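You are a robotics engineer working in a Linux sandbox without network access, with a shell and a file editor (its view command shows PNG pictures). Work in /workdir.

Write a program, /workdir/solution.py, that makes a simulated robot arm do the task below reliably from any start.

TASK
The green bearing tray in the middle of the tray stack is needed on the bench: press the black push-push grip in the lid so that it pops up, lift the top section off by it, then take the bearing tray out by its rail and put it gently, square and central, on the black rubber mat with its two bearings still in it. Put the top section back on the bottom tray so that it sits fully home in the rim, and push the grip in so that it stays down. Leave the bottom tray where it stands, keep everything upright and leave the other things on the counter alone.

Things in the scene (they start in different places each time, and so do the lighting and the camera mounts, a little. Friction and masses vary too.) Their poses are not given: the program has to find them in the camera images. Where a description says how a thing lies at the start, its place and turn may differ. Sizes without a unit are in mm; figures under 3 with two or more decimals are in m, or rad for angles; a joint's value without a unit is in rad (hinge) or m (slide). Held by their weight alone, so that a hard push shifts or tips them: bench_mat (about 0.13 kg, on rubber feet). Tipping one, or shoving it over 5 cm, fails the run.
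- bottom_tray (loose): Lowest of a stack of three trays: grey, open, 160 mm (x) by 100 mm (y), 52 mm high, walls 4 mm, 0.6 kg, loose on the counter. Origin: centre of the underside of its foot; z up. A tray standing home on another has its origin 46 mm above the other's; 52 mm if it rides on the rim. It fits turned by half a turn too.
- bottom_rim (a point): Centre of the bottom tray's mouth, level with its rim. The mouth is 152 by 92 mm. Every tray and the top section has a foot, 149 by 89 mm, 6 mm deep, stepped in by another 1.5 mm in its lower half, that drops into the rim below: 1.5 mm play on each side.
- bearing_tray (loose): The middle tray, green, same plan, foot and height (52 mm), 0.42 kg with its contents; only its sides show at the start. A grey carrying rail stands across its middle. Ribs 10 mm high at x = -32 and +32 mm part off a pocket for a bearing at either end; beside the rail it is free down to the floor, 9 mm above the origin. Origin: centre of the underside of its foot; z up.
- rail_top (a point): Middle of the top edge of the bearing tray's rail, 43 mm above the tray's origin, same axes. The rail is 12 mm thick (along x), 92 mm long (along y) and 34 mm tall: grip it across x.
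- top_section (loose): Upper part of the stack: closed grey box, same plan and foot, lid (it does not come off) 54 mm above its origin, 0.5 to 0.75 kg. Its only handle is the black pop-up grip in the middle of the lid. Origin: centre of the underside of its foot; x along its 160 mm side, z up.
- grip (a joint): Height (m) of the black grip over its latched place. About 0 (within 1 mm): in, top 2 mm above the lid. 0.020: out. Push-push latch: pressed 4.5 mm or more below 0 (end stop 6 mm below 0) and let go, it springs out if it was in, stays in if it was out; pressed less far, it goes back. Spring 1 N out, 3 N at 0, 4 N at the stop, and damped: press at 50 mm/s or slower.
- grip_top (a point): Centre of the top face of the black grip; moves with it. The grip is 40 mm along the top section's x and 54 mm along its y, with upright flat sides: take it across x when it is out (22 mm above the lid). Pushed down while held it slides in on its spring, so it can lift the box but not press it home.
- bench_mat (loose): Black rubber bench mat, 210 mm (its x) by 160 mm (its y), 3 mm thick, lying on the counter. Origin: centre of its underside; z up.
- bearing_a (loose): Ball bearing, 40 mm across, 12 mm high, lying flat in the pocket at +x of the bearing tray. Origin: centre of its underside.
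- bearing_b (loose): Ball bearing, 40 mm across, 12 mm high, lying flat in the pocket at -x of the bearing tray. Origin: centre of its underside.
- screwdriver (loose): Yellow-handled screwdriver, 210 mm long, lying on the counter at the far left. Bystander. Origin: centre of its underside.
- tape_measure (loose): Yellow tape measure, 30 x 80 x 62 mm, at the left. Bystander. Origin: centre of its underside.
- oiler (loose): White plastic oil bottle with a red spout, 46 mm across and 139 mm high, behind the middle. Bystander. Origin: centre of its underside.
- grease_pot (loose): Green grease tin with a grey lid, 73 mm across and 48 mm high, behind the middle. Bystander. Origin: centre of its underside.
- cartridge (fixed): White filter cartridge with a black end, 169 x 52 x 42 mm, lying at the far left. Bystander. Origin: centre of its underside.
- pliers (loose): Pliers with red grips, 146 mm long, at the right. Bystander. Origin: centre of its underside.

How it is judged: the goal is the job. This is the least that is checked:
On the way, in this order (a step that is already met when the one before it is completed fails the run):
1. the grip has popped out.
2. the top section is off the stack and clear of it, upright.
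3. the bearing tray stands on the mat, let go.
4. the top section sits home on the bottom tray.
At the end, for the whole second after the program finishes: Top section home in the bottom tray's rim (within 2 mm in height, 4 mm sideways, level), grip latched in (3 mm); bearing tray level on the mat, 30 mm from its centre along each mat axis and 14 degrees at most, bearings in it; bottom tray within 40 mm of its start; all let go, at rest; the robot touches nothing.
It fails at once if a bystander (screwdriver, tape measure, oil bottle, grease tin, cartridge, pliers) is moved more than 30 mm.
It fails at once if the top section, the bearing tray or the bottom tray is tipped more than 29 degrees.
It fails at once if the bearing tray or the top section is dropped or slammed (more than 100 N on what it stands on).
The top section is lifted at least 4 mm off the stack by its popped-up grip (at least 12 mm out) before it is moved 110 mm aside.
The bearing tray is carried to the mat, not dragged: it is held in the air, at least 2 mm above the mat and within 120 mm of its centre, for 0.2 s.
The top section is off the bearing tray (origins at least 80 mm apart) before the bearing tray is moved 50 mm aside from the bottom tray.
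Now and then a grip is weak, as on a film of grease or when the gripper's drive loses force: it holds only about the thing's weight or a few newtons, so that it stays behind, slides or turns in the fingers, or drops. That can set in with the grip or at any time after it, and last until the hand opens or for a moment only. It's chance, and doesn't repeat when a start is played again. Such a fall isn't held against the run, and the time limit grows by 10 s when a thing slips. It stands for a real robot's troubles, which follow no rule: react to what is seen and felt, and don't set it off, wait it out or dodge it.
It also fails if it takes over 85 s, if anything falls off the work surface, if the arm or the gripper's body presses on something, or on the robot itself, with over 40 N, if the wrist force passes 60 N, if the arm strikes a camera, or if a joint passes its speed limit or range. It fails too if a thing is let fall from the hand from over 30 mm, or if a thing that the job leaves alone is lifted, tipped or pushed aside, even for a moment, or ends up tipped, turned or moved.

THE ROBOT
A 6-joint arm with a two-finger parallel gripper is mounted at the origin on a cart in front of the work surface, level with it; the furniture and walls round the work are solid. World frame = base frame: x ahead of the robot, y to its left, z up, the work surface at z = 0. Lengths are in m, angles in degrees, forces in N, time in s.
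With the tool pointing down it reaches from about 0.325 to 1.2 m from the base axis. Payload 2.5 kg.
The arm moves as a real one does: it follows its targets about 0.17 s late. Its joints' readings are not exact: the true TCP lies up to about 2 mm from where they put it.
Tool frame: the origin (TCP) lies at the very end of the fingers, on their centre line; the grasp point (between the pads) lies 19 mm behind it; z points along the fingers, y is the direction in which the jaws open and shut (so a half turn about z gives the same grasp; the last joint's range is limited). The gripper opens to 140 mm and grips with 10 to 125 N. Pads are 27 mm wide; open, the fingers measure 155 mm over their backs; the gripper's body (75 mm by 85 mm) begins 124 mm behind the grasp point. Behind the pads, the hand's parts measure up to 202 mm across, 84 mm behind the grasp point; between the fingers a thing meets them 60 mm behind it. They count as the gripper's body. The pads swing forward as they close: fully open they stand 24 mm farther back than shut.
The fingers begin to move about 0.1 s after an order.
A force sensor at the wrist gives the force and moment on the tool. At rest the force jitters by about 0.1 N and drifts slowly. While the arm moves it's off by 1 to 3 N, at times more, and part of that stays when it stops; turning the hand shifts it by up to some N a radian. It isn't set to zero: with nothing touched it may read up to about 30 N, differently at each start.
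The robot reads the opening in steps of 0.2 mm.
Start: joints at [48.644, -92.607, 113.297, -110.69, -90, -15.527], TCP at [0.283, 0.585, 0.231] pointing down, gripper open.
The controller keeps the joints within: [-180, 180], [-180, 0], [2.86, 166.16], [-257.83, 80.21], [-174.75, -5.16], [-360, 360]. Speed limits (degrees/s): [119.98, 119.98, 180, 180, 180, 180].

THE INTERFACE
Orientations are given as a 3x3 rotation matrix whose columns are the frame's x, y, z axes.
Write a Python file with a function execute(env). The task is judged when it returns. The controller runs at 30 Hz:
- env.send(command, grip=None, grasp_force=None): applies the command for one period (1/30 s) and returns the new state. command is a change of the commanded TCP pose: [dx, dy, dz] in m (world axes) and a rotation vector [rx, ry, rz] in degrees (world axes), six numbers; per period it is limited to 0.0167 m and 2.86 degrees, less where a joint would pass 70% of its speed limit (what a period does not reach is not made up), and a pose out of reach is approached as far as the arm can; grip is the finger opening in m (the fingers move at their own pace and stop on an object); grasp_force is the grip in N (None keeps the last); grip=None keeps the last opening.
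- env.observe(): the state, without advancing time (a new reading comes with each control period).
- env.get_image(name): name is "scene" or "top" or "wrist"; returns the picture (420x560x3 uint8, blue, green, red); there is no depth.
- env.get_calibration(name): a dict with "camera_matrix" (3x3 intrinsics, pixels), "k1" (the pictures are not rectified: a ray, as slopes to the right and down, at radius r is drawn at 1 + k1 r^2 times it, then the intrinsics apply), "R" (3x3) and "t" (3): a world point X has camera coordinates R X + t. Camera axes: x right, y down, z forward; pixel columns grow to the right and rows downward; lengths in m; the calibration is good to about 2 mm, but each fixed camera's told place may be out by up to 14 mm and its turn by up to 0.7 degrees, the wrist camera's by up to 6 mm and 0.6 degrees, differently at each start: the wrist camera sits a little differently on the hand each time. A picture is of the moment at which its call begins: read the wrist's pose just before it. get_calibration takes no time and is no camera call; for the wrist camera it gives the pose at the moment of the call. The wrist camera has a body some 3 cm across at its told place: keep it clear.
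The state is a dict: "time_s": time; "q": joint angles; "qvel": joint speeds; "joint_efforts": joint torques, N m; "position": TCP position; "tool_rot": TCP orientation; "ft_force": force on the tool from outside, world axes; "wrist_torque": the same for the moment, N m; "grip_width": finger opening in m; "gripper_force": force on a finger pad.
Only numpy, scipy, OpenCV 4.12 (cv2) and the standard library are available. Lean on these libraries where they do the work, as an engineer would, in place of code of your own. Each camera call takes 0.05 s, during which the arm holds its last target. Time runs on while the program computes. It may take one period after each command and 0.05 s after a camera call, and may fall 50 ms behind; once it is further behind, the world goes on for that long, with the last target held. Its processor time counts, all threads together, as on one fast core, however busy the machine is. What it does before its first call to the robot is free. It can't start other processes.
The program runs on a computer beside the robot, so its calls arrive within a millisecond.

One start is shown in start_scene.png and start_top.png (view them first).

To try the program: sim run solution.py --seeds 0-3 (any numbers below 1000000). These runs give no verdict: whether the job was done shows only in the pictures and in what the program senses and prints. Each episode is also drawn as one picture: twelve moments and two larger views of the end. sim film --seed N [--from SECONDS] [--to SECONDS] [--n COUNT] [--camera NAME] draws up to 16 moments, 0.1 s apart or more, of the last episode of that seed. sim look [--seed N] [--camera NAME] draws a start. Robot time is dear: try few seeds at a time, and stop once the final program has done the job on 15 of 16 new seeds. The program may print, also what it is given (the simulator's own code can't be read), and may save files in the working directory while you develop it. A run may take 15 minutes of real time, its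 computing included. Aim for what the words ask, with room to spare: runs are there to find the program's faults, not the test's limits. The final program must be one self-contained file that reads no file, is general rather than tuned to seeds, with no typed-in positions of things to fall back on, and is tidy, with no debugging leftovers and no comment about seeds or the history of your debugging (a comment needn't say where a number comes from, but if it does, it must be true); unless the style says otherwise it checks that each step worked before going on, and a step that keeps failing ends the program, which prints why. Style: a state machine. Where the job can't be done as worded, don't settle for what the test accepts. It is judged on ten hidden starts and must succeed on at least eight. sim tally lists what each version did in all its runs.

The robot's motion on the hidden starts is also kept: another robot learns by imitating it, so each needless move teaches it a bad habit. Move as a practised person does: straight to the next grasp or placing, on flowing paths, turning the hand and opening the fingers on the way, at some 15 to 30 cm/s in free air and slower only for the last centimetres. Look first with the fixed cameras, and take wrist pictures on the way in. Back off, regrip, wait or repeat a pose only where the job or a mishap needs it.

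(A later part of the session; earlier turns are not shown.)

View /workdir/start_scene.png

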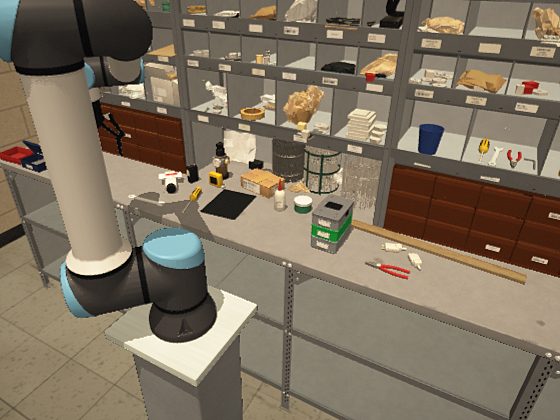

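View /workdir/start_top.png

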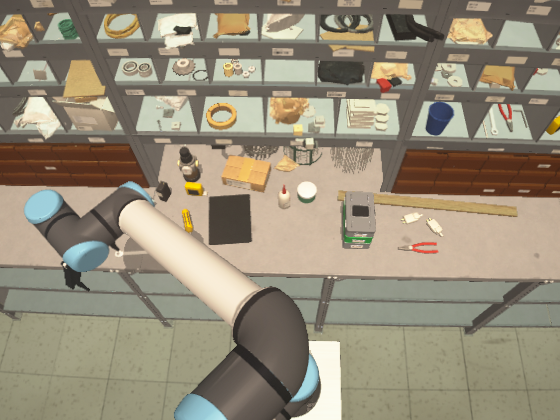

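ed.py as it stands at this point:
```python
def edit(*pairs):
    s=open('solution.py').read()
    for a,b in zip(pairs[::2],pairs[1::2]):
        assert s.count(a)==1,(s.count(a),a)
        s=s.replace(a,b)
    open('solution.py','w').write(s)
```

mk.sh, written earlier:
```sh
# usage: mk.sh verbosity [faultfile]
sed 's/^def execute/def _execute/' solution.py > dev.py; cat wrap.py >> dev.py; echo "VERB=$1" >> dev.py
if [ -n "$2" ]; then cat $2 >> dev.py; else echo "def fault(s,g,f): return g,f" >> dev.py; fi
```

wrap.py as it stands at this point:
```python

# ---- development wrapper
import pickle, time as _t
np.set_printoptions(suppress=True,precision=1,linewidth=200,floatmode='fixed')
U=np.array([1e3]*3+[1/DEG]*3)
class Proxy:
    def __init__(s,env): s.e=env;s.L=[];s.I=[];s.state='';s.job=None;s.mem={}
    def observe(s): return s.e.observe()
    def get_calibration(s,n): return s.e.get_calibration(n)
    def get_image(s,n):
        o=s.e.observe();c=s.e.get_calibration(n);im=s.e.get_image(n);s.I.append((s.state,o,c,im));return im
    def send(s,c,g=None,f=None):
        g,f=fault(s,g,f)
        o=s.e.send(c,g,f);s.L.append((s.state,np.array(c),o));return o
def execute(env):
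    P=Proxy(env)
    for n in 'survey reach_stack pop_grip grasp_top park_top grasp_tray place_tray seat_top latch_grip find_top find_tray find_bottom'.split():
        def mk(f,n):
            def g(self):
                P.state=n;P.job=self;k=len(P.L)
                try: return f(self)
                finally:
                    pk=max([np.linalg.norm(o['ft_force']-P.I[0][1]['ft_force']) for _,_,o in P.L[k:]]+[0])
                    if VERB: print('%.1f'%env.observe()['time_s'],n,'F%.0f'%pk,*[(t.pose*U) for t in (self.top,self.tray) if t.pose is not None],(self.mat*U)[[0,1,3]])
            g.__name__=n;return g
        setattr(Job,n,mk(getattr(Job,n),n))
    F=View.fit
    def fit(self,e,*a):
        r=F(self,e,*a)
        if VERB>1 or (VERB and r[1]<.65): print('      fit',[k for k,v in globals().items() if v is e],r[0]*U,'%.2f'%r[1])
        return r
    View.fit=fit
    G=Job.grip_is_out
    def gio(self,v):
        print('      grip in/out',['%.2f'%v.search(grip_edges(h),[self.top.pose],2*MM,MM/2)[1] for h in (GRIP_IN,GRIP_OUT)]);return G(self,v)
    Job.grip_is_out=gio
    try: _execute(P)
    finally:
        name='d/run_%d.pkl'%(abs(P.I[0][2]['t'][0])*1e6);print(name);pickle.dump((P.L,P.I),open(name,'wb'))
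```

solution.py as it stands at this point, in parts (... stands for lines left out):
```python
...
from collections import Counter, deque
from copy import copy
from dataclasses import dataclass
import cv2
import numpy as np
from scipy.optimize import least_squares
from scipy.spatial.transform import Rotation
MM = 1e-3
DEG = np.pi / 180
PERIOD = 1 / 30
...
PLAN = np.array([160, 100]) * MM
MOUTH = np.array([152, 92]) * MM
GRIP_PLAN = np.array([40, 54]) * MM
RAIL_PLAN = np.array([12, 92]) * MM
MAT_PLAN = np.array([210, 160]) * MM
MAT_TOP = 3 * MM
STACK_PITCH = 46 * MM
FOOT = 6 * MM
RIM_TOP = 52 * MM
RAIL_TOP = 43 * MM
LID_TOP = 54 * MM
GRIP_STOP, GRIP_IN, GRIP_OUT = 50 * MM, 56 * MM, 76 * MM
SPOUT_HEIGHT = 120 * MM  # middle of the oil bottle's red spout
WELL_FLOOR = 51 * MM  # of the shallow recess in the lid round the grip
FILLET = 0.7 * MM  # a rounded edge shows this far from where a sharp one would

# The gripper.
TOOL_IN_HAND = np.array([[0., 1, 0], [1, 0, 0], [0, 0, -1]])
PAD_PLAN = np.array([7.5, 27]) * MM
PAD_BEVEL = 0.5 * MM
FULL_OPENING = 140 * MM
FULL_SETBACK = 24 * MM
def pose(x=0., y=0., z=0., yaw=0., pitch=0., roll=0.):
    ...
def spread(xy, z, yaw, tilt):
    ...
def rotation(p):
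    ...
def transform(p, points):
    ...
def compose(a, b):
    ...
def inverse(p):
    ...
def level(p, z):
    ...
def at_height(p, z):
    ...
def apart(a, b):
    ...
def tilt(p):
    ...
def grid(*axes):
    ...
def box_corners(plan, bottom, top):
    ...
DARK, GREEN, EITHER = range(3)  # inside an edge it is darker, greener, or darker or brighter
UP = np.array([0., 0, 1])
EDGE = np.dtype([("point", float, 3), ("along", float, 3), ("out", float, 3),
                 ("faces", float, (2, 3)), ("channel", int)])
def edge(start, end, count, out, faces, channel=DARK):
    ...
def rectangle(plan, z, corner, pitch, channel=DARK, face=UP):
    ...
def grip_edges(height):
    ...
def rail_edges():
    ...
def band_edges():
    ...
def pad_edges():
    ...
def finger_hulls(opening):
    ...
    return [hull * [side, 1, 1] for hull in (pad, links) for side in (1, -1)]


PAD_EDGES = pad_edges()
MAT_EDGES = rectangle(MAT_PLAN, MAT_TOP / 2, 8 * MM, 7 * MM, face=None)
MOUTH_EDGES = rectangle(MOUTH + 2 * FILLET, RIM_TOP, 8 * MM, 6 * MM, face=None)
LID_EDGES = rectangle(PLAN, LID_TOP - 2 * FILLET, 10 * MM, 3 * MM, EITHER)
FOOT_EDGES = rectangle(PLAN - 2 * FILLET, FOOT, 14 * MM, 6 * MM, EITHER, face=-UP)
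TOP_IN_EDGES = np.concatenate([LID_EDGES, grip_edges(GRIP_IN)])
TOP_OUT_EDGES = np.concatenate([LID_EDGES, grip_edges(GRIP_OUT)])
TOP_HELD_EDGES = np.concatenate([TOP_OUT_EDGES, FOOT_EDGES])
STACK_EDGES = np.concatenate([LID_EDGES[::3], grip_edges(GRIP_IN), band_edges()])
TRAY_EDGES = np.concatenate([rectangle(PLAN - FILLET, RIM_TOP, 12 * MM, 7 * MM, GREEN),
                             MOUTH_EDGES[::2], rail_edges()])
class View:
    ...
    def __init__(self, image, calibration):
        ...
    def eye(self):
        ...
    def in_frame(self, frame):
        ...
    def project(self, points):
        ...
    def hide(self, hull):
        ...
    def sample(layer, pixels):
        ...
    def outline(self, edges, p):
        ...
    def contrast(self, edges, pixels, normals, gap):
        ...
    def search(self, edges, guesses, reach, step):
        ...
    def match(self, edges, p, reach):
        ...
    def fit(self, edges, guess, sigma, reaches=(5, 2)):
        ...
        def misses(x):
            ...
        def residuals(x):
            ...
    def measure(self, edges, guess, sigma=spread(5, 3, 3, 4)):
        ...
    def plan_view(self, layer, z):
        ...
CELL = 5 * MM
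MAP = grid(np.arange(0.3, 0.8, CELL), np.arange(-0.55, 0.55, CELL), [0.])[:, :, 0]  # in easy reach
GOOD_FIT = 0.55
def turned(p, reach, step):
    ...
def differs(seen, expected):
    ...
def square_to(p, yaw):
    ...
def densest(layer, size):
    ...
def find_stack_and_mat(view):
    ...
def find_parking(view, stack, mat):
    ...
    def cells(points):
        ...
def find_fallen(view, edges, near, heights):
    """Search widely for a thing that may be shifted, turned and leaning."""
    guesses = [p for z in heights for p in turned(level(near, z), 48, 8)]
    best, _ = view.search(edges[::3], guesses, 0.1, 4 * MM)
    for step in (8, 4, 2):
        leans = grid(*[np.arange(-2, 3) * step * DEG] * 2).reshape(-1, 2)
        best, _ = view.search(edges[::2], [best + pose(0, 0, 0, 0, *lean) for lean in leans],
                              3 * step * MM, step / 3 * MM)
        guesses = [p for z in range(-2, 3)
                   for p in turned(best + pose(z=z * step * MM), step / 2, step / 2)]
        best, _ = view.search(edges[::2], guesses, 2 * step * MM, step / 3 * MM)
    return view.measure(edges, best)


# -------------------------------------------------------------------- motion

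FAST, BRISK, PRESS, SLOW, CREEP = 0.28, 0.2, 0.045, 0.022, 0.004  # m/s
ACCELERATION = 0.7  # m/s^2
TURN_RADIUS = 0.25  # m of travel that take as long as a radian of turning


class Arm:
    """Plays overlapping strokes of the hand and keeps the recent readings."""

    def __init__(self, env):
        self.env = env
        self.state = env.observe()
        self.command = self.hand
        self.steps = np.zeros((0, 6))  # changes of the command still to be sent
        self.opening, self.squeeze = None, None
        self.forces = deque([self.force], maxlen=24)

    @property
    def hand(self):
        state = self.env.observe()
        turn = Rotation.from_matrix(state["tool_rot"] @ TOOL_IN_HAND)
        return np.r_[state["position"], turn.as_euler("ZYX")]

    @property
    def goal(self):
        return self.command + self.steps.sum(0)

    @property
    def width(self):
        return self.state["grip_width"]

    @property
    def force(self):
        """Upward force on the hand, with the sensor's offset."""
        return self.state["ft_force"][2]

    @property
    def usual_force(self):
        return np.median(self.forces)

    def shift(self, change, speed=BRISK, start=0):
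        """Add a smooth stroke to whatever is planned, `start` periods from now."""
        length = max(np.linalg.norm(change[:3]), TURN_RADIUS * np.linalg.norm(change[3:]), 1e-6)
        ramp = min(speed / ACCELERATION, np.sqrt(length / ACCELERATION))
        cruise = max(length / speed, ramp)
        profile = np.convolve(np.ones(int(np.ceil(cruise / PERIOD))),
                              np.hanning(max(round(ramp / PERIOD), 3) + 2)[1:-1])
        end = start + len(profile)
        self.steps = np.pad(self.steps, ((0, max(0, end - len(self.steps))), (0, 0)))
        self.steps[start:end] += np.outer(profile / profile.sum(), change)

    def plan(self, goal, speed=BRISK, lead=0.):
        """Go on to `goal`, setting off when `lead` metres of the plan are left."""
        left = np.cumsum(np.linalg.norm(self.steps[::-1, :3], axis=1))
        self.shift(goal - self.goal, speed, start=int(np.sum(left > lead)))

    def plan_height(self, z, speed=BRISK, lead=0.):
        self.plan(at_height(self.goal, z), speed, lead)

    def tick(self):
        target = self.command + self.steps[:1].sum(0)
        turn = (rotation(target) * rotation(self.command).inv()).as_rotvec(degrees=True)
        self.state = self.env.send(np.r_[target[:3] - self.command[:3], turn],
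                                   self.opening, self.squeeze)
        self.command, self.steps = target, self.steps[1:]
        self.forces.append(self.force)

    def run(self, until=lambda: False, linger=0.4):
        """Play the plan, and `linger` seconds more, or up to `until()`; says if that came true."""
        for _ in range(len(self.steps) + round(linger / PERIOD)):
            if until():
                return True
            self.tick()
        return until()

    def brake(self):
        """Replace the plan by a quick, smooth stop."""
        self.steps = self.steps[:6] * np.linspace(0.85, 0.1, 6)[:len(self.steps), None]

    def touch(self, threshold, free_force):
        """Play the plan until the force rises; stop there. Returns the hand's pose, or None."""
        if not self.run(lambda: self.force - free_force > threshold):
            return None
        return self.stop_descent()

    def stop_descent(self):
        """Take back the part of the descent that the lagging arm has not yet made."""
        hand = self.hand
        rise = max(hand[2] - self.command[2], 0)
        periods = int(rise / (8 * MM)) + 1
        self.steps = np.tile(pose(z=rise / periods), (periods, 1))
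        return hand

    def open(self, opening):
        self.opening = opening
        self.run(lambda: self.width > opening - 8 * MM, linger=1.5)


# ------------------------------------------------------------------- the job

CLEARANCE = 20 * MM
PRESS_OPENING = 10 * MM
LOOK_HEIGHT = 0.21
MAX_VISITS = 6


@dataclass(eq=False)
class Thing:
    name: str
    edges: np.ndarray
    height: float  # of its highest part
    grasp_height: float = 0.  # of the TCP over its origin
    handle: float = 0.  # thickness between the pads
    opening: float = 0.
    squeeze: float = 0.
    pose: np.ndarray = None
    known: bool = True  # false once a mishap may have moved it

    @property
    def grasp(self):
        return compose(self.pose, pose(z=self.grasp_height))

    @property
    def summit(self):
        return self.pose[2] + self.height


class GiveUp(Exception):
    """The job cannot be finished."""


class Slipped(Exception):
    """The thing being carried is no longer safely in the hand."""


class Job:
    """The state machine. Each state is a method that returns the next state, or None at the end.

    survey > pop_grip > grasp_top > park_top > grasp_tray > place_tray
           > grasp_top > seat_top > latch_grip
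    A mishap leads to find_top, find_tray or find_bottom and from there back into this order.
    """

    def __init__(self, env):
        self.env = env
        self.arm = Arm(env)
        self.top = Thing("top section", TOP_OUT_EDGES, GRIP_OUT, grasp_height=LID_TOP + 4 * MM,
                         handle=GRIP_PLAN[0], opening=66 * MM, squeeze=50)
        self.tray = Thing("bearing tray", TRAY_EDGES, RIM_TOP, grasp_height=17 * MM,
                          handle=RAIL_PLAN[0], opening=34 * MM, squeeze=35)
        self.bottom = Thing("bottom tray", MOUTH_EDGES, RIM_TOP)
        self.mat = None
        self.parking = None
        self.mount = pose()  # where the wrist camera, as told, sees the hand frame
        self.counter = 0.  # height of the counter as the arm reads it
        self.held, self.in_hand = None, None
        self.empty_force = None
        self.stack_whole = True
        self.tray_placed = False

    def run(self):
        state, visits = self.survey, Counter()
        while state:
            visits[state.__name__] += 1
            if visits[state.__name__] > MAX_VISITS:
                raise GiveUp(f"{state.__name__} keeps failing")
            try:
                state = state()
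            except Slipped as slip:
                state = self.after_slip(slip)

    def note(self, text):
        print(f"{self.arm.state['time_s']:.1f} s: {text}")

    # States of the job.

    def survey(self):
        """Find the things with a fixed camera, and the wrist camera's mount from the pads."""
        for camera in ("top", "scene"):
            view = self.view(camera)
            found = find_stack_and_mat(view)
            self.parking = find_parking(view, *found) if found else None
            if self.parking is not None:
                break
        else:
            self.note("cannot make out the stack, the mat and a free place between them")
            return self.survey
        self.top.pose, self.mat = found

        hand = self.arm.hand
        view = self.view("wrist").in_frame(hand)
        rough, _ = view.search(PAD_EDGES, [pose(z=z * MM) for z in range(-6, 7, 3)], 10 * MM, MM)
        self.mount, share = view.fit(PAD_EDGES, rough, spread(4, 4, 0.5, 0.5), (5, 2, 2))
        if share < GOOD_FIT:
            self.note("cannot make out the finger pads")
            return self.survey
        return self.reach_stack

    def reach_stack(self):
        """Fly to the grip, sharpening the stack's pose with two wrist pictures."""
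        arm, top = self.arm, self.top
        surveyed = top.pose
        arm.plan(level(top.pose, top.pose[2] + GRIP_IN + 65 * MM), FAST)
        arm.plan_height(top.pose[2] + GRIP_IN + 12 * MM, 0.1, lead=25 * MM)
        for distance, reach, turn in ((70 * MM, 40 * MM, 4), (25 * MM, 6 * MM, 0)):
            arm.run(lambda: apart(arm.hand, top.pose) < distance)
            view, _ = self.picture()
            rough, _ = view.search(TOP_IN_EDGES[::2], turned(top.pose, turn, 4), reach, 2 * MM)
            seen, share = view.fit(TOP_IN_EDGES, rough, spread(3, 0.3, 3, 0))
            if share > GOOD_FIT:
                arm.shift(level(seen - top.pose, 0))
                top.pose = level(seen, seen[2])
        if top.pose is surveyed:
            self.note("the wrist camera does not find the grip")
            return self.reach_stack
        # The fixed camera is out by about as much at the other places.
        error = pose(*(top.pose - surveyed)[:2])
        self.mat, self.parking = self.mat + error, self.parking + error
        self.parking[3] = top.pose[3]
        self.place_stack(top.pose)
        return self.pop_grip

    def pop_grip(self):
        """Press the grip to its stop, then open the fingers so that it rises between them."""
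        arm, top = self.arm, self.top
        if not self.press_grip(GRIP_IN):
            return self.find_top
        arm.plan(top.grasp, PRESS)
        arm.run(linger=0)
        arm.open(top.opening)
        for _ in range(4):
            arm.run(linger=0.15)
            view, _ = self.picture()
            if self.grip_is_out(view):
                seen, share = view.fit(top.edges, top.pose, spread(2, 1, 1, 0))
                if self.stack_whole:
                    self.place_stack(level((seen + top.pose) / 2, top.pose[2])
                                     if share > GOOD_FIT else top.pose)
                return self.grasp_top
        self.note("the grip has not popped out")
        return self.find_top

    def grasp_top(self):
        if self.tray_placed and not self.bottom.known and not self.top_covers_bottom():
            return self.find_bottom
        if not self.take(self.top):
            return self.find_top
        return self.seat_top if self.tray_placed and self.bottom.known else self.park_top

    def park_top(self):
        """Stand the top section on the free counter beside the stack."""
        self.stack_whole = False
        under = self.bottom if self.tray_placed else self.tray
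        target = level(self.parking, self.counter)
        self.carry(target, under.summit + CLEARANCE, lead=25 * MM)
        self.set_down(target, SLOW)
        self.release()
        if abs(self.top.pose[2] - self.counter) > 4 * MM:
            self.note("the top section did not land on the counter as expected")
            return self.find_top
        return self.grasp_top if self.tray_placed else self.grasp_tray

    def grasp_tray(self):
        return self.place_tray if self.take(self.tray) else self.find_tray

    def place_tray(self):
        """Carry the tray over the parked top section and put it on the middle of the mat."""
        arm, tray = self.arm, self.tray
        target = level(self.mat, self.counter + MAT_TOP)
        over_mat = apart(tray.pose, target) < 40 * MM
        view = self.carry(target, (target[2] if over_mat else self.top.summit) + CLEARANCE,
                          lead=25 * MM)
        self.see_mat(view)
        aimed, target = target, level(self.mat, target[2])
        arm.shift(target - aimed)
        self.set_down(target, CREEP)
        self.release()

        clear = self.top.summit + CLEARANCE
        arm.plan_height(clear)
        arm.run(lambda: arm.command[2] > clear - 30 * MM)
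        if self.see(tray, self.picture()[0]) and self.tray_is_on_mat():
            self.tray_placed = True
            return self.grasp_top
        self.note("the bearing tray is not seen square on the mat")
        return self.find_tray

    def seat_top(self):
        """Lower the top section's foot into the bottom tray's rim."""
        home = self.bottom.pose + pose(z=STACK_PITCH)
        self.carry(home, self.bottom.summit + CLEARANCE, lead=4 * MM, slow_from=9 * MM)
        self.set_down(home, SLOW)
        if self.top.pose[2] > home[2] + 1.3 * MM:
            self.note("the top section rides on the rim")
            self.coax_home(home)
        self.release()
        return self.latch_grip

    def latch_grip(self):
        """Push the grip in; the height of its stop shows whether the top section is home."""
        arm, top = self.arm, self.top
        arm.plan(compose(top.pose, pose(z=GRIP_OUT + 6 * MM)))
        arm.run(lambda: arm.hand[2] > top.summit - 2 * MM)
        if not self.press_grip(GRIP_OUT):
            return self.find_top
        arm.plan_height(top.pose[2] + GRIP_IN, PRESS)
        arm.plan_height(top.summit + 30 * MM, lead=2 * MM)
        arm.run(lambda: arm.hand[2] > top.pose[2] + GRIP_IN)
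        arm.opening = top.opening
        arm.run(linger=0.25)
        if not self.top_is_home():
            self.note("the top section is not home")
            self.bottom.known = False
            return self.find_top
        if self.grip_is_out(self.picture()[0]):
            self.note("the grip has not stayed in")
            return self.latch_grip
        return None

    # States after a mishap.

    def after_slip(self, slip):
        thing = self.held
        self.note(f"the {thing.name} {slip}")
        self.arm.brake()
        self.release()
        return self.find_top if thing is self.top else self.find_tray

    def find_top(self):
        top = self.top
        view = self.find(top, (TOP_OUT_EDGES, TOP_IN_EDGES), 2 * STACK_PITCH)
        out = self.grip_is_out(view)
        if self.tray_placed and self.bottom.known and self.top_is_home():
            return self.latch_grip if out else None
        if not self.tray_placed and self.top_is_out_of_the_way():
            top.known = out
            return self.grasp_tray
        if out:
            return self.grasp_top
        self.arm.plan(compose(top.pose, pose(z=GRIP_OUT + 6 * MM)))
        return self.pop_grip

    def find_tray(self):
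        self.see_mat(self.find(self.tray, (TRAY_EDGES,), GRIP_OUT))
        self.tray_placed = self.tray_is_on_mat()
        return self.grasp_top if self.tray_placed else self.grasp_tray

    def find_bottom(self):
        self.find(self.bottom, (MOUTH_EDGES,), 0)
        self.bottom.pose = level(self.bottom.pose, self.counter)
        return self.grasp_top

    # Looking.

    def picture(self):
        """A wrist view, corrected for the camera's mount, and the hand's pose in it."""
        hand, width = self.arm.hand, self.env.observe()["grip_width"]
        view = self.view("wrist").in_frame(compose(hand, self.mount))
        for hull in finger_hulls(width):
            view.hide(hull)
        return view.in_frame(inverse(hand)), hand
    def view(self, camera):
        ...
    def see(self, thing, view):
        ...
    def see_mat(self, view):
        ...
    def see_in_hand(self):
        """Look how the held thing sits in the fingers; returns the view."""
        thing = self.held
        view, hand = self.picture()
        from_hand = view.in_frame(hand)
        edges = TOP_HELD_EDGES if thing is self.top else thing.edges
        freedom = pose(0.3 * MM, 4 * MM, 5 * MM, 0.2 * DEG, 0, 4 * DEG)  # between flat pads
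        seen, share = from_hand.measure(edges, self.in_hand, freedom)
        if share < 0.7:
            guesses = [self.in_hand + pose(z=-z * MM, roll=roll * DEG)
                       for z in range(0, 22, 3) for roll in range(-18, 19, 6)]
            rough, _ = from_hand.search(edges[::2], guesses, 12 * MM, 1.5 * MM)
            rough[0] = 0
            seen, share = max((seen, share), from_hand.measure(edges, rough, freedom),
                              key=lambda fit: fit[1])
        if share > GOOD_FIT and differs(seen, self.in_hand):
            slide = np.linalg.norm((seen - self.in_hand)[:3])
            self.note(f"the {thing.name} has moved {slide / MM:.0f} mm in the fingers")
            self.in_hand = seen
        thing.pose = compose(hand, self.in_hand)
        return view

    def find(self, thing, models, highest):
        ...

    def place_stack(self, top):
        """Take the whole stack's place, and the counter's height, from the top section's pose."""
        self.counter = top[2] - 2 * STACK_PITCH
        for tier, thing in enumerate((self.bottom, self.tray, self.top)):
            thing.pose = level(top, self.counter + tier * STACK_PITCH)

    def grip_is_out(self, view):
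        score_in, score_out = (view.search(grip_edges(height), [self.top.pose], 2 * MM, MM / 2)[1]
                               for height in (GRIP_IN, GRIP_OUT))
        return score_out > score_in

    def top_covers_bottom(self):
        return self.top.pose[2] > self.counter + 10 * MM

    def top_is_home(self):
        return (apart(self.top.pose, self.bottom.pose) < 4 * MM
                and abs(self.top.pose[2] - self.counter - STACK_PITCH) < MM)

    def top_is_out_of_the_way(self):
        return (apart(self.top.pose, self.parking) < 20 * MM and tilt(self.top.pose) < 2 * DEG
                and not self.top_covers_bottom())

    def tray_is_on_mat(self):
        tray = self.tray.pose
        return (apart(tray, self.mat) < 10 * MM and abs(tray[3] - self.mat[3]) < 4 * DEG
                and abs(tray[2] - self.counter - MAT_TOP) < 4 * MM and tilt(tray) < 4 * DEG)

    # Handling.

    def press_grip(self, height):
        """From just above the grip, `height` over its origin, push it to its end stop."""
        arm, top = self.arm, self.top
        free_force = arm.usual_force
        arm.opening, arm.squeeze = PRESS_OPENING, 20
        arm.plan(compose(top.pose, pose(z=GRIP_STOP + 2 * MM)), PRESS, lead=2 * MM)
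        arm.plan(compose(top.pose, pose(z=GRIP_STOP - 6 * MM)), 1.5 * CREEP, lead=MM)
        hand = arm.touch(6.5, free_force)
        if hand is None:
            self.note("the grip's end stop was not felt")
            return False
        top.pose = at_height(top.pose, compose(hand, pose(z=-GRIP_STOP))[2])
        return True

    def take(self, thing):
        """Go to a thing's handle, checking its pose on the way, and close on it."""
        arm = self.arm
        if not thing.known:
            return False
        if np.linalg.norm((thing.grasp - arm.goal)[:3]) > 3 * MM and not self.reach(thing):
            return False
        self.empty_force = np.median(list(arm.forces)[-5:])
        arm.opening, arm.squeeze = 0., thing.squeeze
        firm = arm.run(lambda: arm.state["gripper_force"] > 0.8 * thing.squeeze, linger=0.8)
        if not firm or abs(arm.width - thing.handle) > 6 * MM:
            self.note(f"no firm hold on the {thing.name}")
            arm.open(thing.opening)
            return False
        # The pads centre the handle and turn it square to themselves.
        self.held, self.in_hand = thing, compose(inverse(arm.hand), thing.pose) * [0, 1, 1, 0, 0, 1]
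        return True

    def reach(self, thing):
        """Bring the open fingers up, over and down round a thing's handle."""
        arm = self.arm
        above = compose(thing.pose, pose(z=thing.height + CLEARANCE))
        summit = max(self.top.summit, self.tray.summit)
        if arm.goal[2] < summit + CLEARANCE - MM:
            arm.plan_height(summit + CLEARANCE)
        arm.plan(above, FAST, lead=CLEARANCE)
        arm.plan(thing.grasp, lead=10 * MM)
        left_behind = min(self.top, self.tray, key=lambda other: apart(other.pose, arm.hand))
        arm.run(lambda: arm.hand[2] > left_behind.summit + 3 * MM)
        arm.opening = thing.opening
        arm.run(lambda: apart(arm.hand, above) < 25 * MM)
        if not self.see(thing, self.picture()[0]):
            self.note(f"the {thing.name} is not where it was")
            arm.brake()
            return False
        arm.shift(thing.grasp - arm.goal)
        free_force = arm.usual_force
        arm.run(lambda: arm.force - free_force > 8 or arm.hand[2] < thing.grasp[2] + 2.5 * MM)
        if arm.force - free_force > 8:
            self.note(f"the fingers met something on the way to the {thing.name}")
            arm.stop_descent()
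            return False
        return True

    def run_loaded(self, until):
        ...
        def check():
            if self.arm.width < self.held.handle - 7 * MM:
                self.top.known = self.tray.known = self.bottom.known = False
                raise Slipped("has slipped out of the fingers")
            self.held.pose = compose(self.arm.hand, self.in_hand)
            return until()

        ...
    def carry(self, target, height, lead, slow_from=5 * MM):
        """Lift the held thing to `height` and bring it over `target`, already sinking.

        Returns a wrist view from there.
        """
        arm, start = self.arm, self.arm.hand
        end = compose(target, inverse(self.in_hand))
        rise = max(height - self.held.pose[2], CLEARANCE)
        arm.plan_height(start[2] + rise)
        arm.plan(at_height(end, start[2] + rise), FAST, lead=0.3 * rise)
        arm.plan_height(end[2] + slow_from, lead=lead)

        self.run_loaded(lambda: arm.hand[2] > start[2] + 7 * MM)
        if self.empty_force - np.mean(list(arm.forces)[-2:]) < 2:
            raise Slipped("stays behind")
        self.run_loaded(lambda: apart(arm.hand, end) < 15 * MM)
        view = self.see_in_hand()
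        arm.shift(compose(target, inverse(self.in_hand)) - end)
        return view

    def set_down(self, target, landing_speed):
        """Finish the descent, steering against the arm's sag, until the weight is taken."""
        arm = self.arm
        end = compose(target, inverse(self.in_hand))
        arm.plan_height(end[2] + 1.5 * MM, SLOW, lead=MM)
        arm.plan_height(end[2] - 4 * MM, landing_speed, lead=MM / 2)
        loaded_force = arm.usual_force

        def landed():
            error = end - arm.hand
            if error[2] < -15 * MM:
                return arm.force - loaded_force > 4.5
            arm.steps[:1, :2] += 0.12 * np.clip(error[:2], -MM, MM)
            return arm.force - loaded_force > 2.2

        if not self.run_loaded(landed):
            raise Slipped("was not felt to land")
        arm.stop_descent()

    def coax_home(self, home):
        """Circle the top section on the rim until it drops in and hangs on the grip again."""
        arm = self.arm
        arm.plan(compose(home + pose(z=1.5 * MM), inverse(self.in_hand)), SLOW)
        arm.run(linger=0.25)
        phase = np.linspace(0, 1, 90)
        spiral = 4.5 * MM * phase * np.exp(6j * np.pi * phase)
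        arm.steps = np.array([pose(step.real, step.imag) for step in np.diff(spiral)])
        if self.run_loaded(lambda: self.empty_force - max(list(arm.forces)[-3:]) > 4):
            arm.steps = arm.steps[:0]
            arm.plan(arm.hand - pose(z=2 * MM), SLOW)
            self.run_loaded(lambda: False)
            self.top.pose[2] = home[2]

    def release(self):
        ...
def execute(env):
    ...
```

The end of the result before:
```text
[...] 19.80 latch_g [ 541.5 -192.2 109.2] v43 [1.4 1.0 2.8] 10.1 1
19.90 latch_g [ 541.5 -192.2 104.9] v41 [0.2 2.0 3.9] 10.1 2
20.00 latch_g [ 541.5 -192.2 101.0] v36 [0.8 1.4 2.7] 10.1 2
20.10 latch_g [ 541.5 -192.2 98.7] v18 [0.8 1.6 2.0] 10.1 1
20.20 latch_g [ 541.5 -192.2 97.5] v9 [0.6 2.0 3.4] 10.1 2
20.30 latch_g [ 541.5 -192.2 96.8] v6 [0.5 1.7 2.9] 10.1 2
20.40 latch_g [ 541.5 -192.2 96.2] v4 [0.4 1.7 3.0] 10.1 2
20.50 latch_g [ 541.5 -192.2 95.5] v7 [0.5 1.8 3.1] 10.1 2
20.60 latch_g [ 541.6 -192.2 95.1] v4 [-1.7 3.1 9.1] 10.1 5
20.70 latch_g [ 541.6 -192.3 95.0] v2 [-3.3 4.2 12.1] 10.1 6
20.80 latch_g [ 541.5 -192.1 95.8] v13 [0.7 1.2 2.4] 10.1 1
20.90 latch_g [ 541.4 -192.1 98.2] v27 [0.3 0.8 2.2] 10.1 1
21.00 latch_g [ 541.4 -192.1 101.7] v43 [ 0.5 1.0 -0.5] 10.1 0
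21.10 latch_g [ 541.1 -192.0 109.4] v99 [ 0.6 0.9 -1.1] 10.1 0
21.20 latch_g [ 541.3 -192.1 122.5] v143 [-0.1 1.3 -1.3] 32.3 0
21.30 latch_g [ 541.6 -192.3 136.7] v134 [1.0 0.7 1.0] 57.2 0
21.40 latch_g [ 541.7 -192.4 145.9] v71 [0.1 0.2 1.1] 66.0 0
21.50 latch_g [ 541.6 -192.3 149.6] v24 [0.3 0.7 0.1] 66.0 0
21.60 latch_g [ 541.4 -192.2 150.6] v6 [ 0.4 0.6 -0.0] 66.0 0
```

```bash
cd /workdir; python3 - <<'E'
from ed import edit
s=open('solution.py').read()
def between(a,b): i=s.index(a); return s[i:s.index(b,i)]
edit("WELL_FLOOR = 51 * MM","WELL_FLOOR = 51.5 * MM","rectangle(PLAN - 2 * FILLET, FOOT","rectangle(PLAN - 3 * FILLET, FOOT",
"MAX_VISITS = 6","MAX_FAILURES = 4  # of any one state","squeeze=35","squeeze=24","CLEARANCE = 20 * MM","CLEARANCE = 22 * MM",
"    known: bool = True","    origin: np.ndarray = None  # where it was last picked up\n    known: bool = True",
between("    def run(self):\n        state, visits","    # States of the job"),'''    def run(self):
        while self.state:
            try:
                self.state = self.state()
            except Slipped as slip:
                self.state = self.after_slip(slip)

    def note(self, text):
        print(f"{self.arm.state['time_s']:.1f} s: {text}")

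    def fail(self, reason):
        """Count a failure of the present state; give up if it keeps failing."""
        name = self.state.__name__
        self.note(f"{name}: {reason}")
        self.failures[name] += 1
        if self.failures[name] >= MAX_FAILURES:
            raise GiveUp(f"{name} keeps failing: {reason}")

''',
"        self.stack_whole = True\n        self.tray_placed = False\n","        self.stack_whole = True\n        self.tray_placed = False\n        self.state, self.failures = self.survey, Counter()\n",
between("    def grasp_top(","        return self.seat_top if"),'''    def grasp_top(self):
        if self.tray_placed and not self.tray.known:
            return self.find_tray
        if self.tray_placed and not self.bottom.known and self.top_is_on_counter():
            return self.find_bottom
        if not self.top.known:
            return self.find_top
        if not self.take(self.top):
            return self.grasp_top
''',
"        return self.place_tray if self.take(self.tray) else self.find_tray","""        if not self.tray.known:
            return self.find_tray
        return self.place_tray if self.take(self.tray) else self.grasp_tray""",
"home[2] + 1.3 * MM","home[2] + 2 * MM",
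between("    def after_slip","    def find_bottom"),'''    def after_slip(self, slip):
        """Let go; grasp again at once if the thing is still where it was, else look for it."""
        arm, thing = self.arm, self.held
        arm.brake()
        self.release()
        self.fail(f"the {thing.name} {slip}")
        arm.run(linger=0.2)
        seen, share = self.picture()[0].measure(thing.edges, thing.origin)
        if share > 0.7 and np.linalg.norm((seen - thing.origin)[:3]) < 2.5 * MM:
            thing.pose = at_height(seen, thing.origin[2])
            return self.grasp_top if thing is self.top else self.grasp_tray
        for other in (self.top, self.tray, self.bottom):
            if apart(other.pose, thing.pose) < np.linalg.norm(PLAN):
                other.known = False
        return self.find_top if thing is self.top else self.find_tray

    def find_top(self):
        top = self.top
        out = self.grip_is_out(self.find(top, (TOP_OUT_EDGES, TOP_IN_EDGES), 2 * STACK_PITCH))
        if not self.tray_placed and self.top_is_parked():
            top.known = out
            return self.grasp_tray
        if not out:
            self.arm.plan(compose(top.pose, pose(z=GRIP_OUT + 6 * MM)))
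            return self.pop_grip
        return self.latch_grip if self.tray_placed and self.top_is_home(2 * MM) else self.grasp_top

    def find_tray(self):
        view = self.find(self.tray, (TRAY_EDGES,), GRIP_OUT)
        if apart(self.tray.pose, self.mat) < 40 * MM:
            self.see_mat(view)
        self.tray_placed = self.tray_is_on_mat()
        return self.grasp_top if self.tray_placed else self.grasp_tray

''',
"if not self.top_is_home():","if not self.top_is_home(MM):",
between("    def grip_is_out","    def tray_is_on_mat"),'''    def grip_is_out(self, view):
        """Compare the two outlines; they differ most at the edge away from the camera."""
        def score(height):
            outline = grip_edges(height)
            far_edge = outline[outline["out"][:, 1] < 0]
            return sum(view.search(edges, [self.top.pose], 2 * MM, MM)[1]
                       for edges in (outline, far_edge))

        return score(GRIP_OUT) > score(GRIP_IN)

    def top_is_on_counter(self):
        return self.top.pose[2] < self.counter + 6 * MM and tilt(self.top.pose) < 3 * DEG

    def top_is_parked(self):
        return self.top_is_on_counter() and apart(self.top.pose, self.parking) < 20 * MM

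    def top_is_home(self, tolerance):
        return (apart(self.top.pose, self.bottom.pose) < 4 * MM
                and abs(self.top.pose[2] - self.counter - STACK_PITCH) < tolerance)

''',
between("    def take(","        # The pads centre"),'''    def take(self, thing):
        """Go to a thing's handle, checking its pose on the way, and close on it."""
        arm = self.arm
        if np.linalg.norm((thing.grasp - arm.goal)[:3]) > 2 * MM and not self.reach(thing):
            thing.known = False
            return False
        self.empty_force = np.median(list(arm.forces)[-5:])
        arm.opening, arm.squeeze = 0., thing.squeeze
        firm = arm.run(lambda: arm.state["gripper_force"] > 0.8 * thing.squeeze, linger=0.6)
        thing.known = abs(arm.width - thing.handle) < 6 * MM
        if not (firm and thing.known):
            arm.open(thing.opening)
            self.fail(f"no firm hold on the {thing.name}")
            return False
        thing.origin = thing.pose
''',
between("        summit = max(self.top.summit","        free_force = arm.usual_force\n        arm.run(lambda"),'''        if apart(arm.goal, above) < 5 * MM:
            arm.opening = thing.opening
            arm.plan(thing.grasp)
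        else:
            clear = max(self.top.summit, self.tray.summit) + CLEARANCE
            if arm.goal[2] < clear - MM:
                arm.plan_height(clear)
            arm.plan(above, FAST, lead=20 * MM)
            arm.plan(thing.grasp, lead=10 * MM)
            left = min(self.top, self.tray, key=lambda other: apart(other.pose, arm.hand))
            arm.run(lambda: arm.hand[2] > left.summit + 3 * MM)
            arm.opening = thing.opening
            arm.run(lambda: np.linalg.norm((arm.hand - above)[:3]) < 25 * MM)
            if not self.see(thing, self.picture()[0]):
                arm.brake()
                self.fail(f"the {thing.name} is not where it was")
                return False
            arm.shift(thing.grasp - arm.goal)
''',
"                self.top.known = self.tray.known = self.bottom.known = False\n","",
"rise = max(height - self.held.pose[2], CLEARANCE)","rise = max(height - self.held.pose[2], CLEARANCE) + tilt(self.held.pose) * PLAN[1] / 2",
between("        self.run_loaded(lambda: arm.hand[2] > start[2] + 7","        arm.shift(compose(target"),'''        self.run_loaded(lambda: arm.hand[2] > start[2] + 6 * MM)
        self.check_lift()
        self.run_loaded(lambda: apart(arm.hand, end) < 15 * MM and arm.steps[:1, 2].sum() <= 0)
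        view, _ = self.see_in_hand()
''',
"    def set_down(",'''    def check_lift(self):
        """Put the thing back and raise Slipped unless it is felt and seen to come along."""
        arm, origin = self.arm, self.held.origin
        weight = self.empty_force - np.mean(list(arm.forces)[-2:])
        _, slide = self.see_in_hand()
        if weight < 1.5 or slide > 3.5 * MM:
            arm.halt()
            arm.plan(compose(origin, inverse(self.in_hand)) + pose(z=5 * MM))
            self.run_loaded(lambda: len(arm.steps) == 0)
            self.set_down(origin, CREEP)
            raise Slipped("slides in the fingers")

    def set_down(''',
"    def brake(",'''    def halt(self):
        self.steps = self.steps[:0]

    def brake(''',
"            arm.steps = arm.steps[:0]\n","            arm.halt()\n",
"loaded_force = arm.usual_force","loaded_force = min(arm.usual_force, self.empty_force - LEAST_WEIGHT)",
"WELL_FLOOR =","LEAST_WEIGHT = 3.5  # N, of a thing that is carried\nWELL_FLOOR =",
"fingers; returns the view.","fingers; returns the view and how far it slid.",
"        if share > GOOD_FIT and differs(seen, self.in_hand):","        slide = 0.\n        if share > GOOD_FIT and differs(seen, self.in_hand):",
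"        thing.pose = compose(hand, self.in_hand)\n        return view","        thing.pose = compose(hand, self.in_hand)\n        return view, slide",
"""            self.top.pose[2] = home[2]
""","""            self.top.pose[2] = home[2]
            self.bottom.pose = level(self.top.pose, self.counter)
""")
s=open('solution.py').read()
import re
for t in ["cannot make out the stack","cannot make out the finger","the wrist camera does not","the grip has not popped","the top section did not land","the bearing tray is not seen","the top section is not home","the grip has not stayed","the grip's end stop"]:
    s=s.replace('self.note("'+t,'self.fail("'+t)
s=s.replace('''            self.note(f"the fingers met something on the way to the {thing.name}")
            arm.stop_descent()
''','''            arm.stop_descent()
            self.fail(f"the fingers met something on the way to the {thing.name}")
''')
open('solution.py','w').write(s)
s=open('wrap.py').read()
s=s.replace("'%.2f'%v.search(grip_edges(h),[self.top.pose],2*MM,MM/2)[1] for h in (GRIP_IN,GRIP_OUT)","'%.2f'%sum(v.search(e,[self.top.pose],2*MM,MM)[1] for e in (o,o[o['out'][:,1]<0])) for o in map(grip_edges,(GRIP_IN,GRIP_OUT))")
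s=s.replace("*[(t.pose*U) for t in (self.top,self.tray) if t.pose is not None],(self.mat*U)[[0,1,3]]","(self.tray if 'tray' in n else self.bottom if 'bott' in n else self.top).pose*U,(self.mat*U)[[0,1,3]] if 'tray' in n else ''")
open('wrap.py','w').write(s)
E
sh mk.sh 1; sim run dev.py --seeds 2-7 | tr -s ' '
```

```text
seed 2: ran (22.19 s, 0.14 s of it while the program computed)
 peaks (forces smoothed over 0.04 s; joint_speed as a share of its limit): {'wrist_N': 13.01, 'joint_speed': 0.26}
 printed:
 0.2 survey F0 [582.5 249.3 92.0 -12.5 0.0 0.0] 
 2.2 reach_stack F4 [564.9 244.0 91.1 -12.3 0.0 0.0] 
 grip in/out ['0.55', '2.00']
 4.5 pop_grip F15 [564.6 244.1 91.0 -12.3 0.0 0.0] 
 4.8 grasp_top F1 [564.6 244.1 91.0 -12.3 0.0 0.0] 
 7.2 park_top F8 [517.3 104.7 -0.6 -12.3 0.1 0.0] 
 9.2 grasp_tray F6 [564.5 245.4 44.9 -12.2 0.0 0.0] [ 522.3 -242.9 -7.9]
 13.5 place_tray F13 [ 525.9 -239.4 2.4 -7.5 0.0 0.0] [ 525.8 -239.3 -7.5]
 15.8 grasp_top F3 [517.6 105.9 -1.1 -12.2 0.0 0.0] 
 16.1 s: the top section has moved 2 mm in the fingers
 18.3 seat_top F8 [564.7 244.3 44.5 -12.3 0.1 -0.0] 
 grip in/out ['2.00', '1.27']
 20.9 latch_grip F14 [564.7 244.3 45.1 -12.3 0.1 -0.0] 
 20.8 s: done: bearing tray on the mat, top section home, grip latched
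 d/run_36379.pkl
seed 3: stopped at 11.62 s: the force at the wrist passed 60 N (11.62 s, 0.16 s of it while the program computed)
 peaks (forces smoothed over 0.04 s; joint_speed as a share of its limit): {'wrist_N': 61.78, 'joint_speed': 0.31}
 printed:
 0.3 survey F0 [ 554.5 -264.8 92.0 4.5 0.0 0.0] 
 3.8 reach_stack F3 [ 551.1 -252.4 91.8 3.5 0.0 0.0] 
 grip in/out ['0.51', '2.00']
 6.2 pop_grip F13 [ 550.8 -252.6 91.0 3.4 0.0 0.0] 
 6.4 grasp_top F2 [ 550.8 -252.6 91.0 3.4 0.0 0.0] 
 fit ['TOP_HELD_EDGES'] [ -0.5 -0.2 -57.8 -0.0 0.0 -0.2] 0.64
 8.8 park_top F9 [ 516.2 -107.4 -0.2 3.5 0.1 0.0] 
 10.9 grasp_tray F13 [ 550.8 -252.6 45.0 3.4 0.0 0.0] [509.9 250.5 -5.9]
 fit ['TRAY_EDGES'] [ 1.2 -0.1 -21.5 0.1 0.0 -0.7] 0.49
 fit ['TRAY_EDGES'] [ 1.2 0.9 -21.8 0.1 0.0 0.0] 0.44
 fit ['TRAY_EDGES'] [ -0.1 3.6 -25.5 0.1 0.0 -1.3] 0.61
 fit ['TRAY_EDGES'] [ -0.0 -2.8 -25.6 0.2 0.0 0.0] 0.59
 11.2 s: the bearing tray has moved 9 mm in the fingers
 11.3 place_tray F5 [ 551.1 -255.7 62.7 3.6 -0.0 -0.0] [509.9 250.5 -5.9]
 11.6 s: place_tray: the bearing tray has slipped out of the fingers
 d/run_12281.pkl
seed 4: ran (21.84 s, 0.16 s of it while the program computed)
 peaks (forces smoothed over 0.04 s; joint_speed as a share of its limit): {'wrist_N': 13.43, 'joint_speed': 0.24}
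 printed:
 0.3 survey F0 [568.0 162.4 92.0 -9.4 0.0 0.0] 
 2.5 reach_stack F3 [586.6 166.7 91.4 -8.1 0.0 0.0] 
 grip in/out ['0.54', '2.00']
 4.8 pop_grip F12 [586.4 166.4 91.1 -8.2 0.0 0.0] 
 5.0 grasp_top F1 [586.4 166.4 91.1 -8.2 0.0 0.0] 
 7.5 park_top F7 [528.4 24.4 -0.6 -8.1 0.1 0.0] 
 9.6 grasp_tray F8 [586.4 166.4 45.1 -8.2 0.0 0.0] [ 538.3 -186.2 -6.1]
 13.3 place_tray F9 [ 542.3 -191.5 2.6 -5.4 0.0 0.0] [ 542.1 -191.4 -5.4]
 15.3 grasp_top F3 [528.4 24.4 -0.6 -8.1 0.1 0.0] 
 17.7 seat_top F7 [586.5 166.5 45.8 -8.2 0.1 -0.0] 
 grip in/out ['1.92', '0.81']
 20.5 latch_grip F15 [586.5 166.5 45.1 -8.2 0.1 -0.0] 
 20.5 s: done: bearing tray on the mat, top section home, grip latched
 d/run_35432.pkl
seed 5: ran (24.37 s, 0.16 s of it while the program computed)
 peaks (forces smoothed over 0.04 s; joint_speed as a share of its limit): {'wrist_N': 13.8, 'joint_speed': 0.31}
 printed:
 0.3 survey F0 [ 536.4 -249.6 92.0 5.1 0.0 0.0] 
 3.8 reach_stack F3 [ 545.5 -245.1 91.7 4.6 0.0 0.0] 
 grip in/out ['0.48', '2.00']
 6.1 pop_grip F15 [ 545.1 -245.5 91.0 4.6 0.0 0.0] 
 6.3 grasp_top F1 [ 545.1 -245.5 91.0 4.6 0.0 0.0] 
 fit ['TOP_HELD_EDGES'] [ 1.1 4.7 -55.5 -0.0 0.0 4.5] 0.65
 8.8 park_top F9 [519.0 -95.4 -0.7 4.6 0.1 0.0] 
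 10.9 grasp_tray F10 [ 545.1 -245.5 45.0 4.6 0.0 0.0] [541.5 294.3 -8.6]
 15.3 place_tray F13 [537.3 297.1 2.5 -7.5 0.0 -0.0] [537.1 297.1 -7.5]
 17.8 grasp_top F3 [519.0 -95.4 -0.7 4.6 0.1 0.0] 
 20.2 seat_top F8 [ 545.1 -245.5 45.7 4.6 0.0 0.0] 
 grip in/out ['1.79', '1.00']
 23.1 latch_grip F15 [ 545.1 -245.5 45.0 4.6 0.0 0.0] 
 23.0 s: done: bearing tray on the mat, top section home, grip latched
 d/run_27729.pkl
seed 6: ran (22.39 s, 0.17 s of it while the program computed)
 peaks (forces smoothed over 0.04 s; joint_speed as a share of its limit): {'wrist_N': 11.48, 'joint_speed': 0.28}
 printed:
 0.3 survey F0 [555.9 243.4 92.0 9.0 0.0 0.0] 
 2.2 reach_stack F3 [556.6 243.9 91.5 9.8 0.0 0.0] 
 grip in/out ['0.61', '2.00']
 4.5 pop_grip F13 [556.5 243.5 91.0 9.8 0.0 0.0] 
 4.8 grasp_top F1 [556.5 243.5 91.0 9.8 0.0 0.0] 
 7.2 park_top F10 [550.4 90.5 -0.2 9.8 0.1 0.0] 
 9.3 grasp_tray F9 [556.5 243.5 45.0 9.8 0.0 0.0] [ 522.0 -242.3 -2.5]
 13.5 place_tray F9 [ 518.5 -239.8 2.5 -2.6 0.0 0.0] [ 518.4 -239.7 -2.7]
 15.8 grasp_top F3 [550.4 90.5 -0.2 9.8 0.1 0.0] 
 18.2 seat_top F9 [556.5 243.6 46.2 9.8 0.1 0.0] 
 grip in/out ['2.00', '1.01']
 21.1 latch_grip F14 [556.5 243.6 45.1 9.8 0.1 0.0] 
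 21.0 s: done: bearing tray on the mat, top section home, grip latched
 d/run_12388.pkl
seed 7: ran (23.61 s, 0.16 s of it while the program computed)
 peaks (forces smoothed over 0.04 s; joint_speed as a share of its limit): {'wrist_N': 13.96, 'joint_speed': 0.31}
 printed:
 0.3 survey F0 [ 538.5 -242.2 92.0 -13.6 0.0 0.0] 
 3.7 reach_stack F3 [ 530.8 -243.0 90.9 -14.8 0.0 0.0] 
 grip in/out ['0.53', '2.00']
 6.0 pop_grip F13 [ 530.6 -243.2 91.0 -14.9 0.0 0.0] 
 6.2 grasp_top F1 [ 530.6 -243.2 91.0 -14.9 0.0 0.0] 
 8.6 park_top F9 [522.1 -90.7 -0.7 -14.8 0.1 0.0] 
 10.8 grasp_tray F7 [ 530.6 -243.2 45.0 -14.9 0.0 0.0] [515.9 213.1 5.9]
 14.8 place_tray F10 [517.0 210.3 2.5 5.7 0.0 -0.0] [516.9 210.3 5.7]
 17.1 grasp_top F3 [522.1 -90.7 -0.7 -14.8 0.1 0.0] 
 19.5 seat_top F9 [ 530.6 -243.3 45.7 -14.9 0.1 0.0] 
 grip in/out ['1.94', '0.93']
 22.3 latch_grip F16 [ 530.6 -243.3 45.0 -14.9 0.1 0.0] 
 22.3 s: done: bearing tray on the mat, top section home, grip latched
 d/run_33885.pkl
seed 2 drawn, picture: /workdir/pics/film_20_2.png
seed 3 drawn, picture: /workdir/pics/film_20_3.png
seed 4 drawn, picture: /workdir/pics/film_20_4.png
seed 5 drawn, picture: /workdir/pics/film_20_5.png
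seed 6 drawn, picture: /workdir/pics/film_20_6.png
seed 7 drawn, picture: /workdir/pics/film_20_7.png
6 run
```

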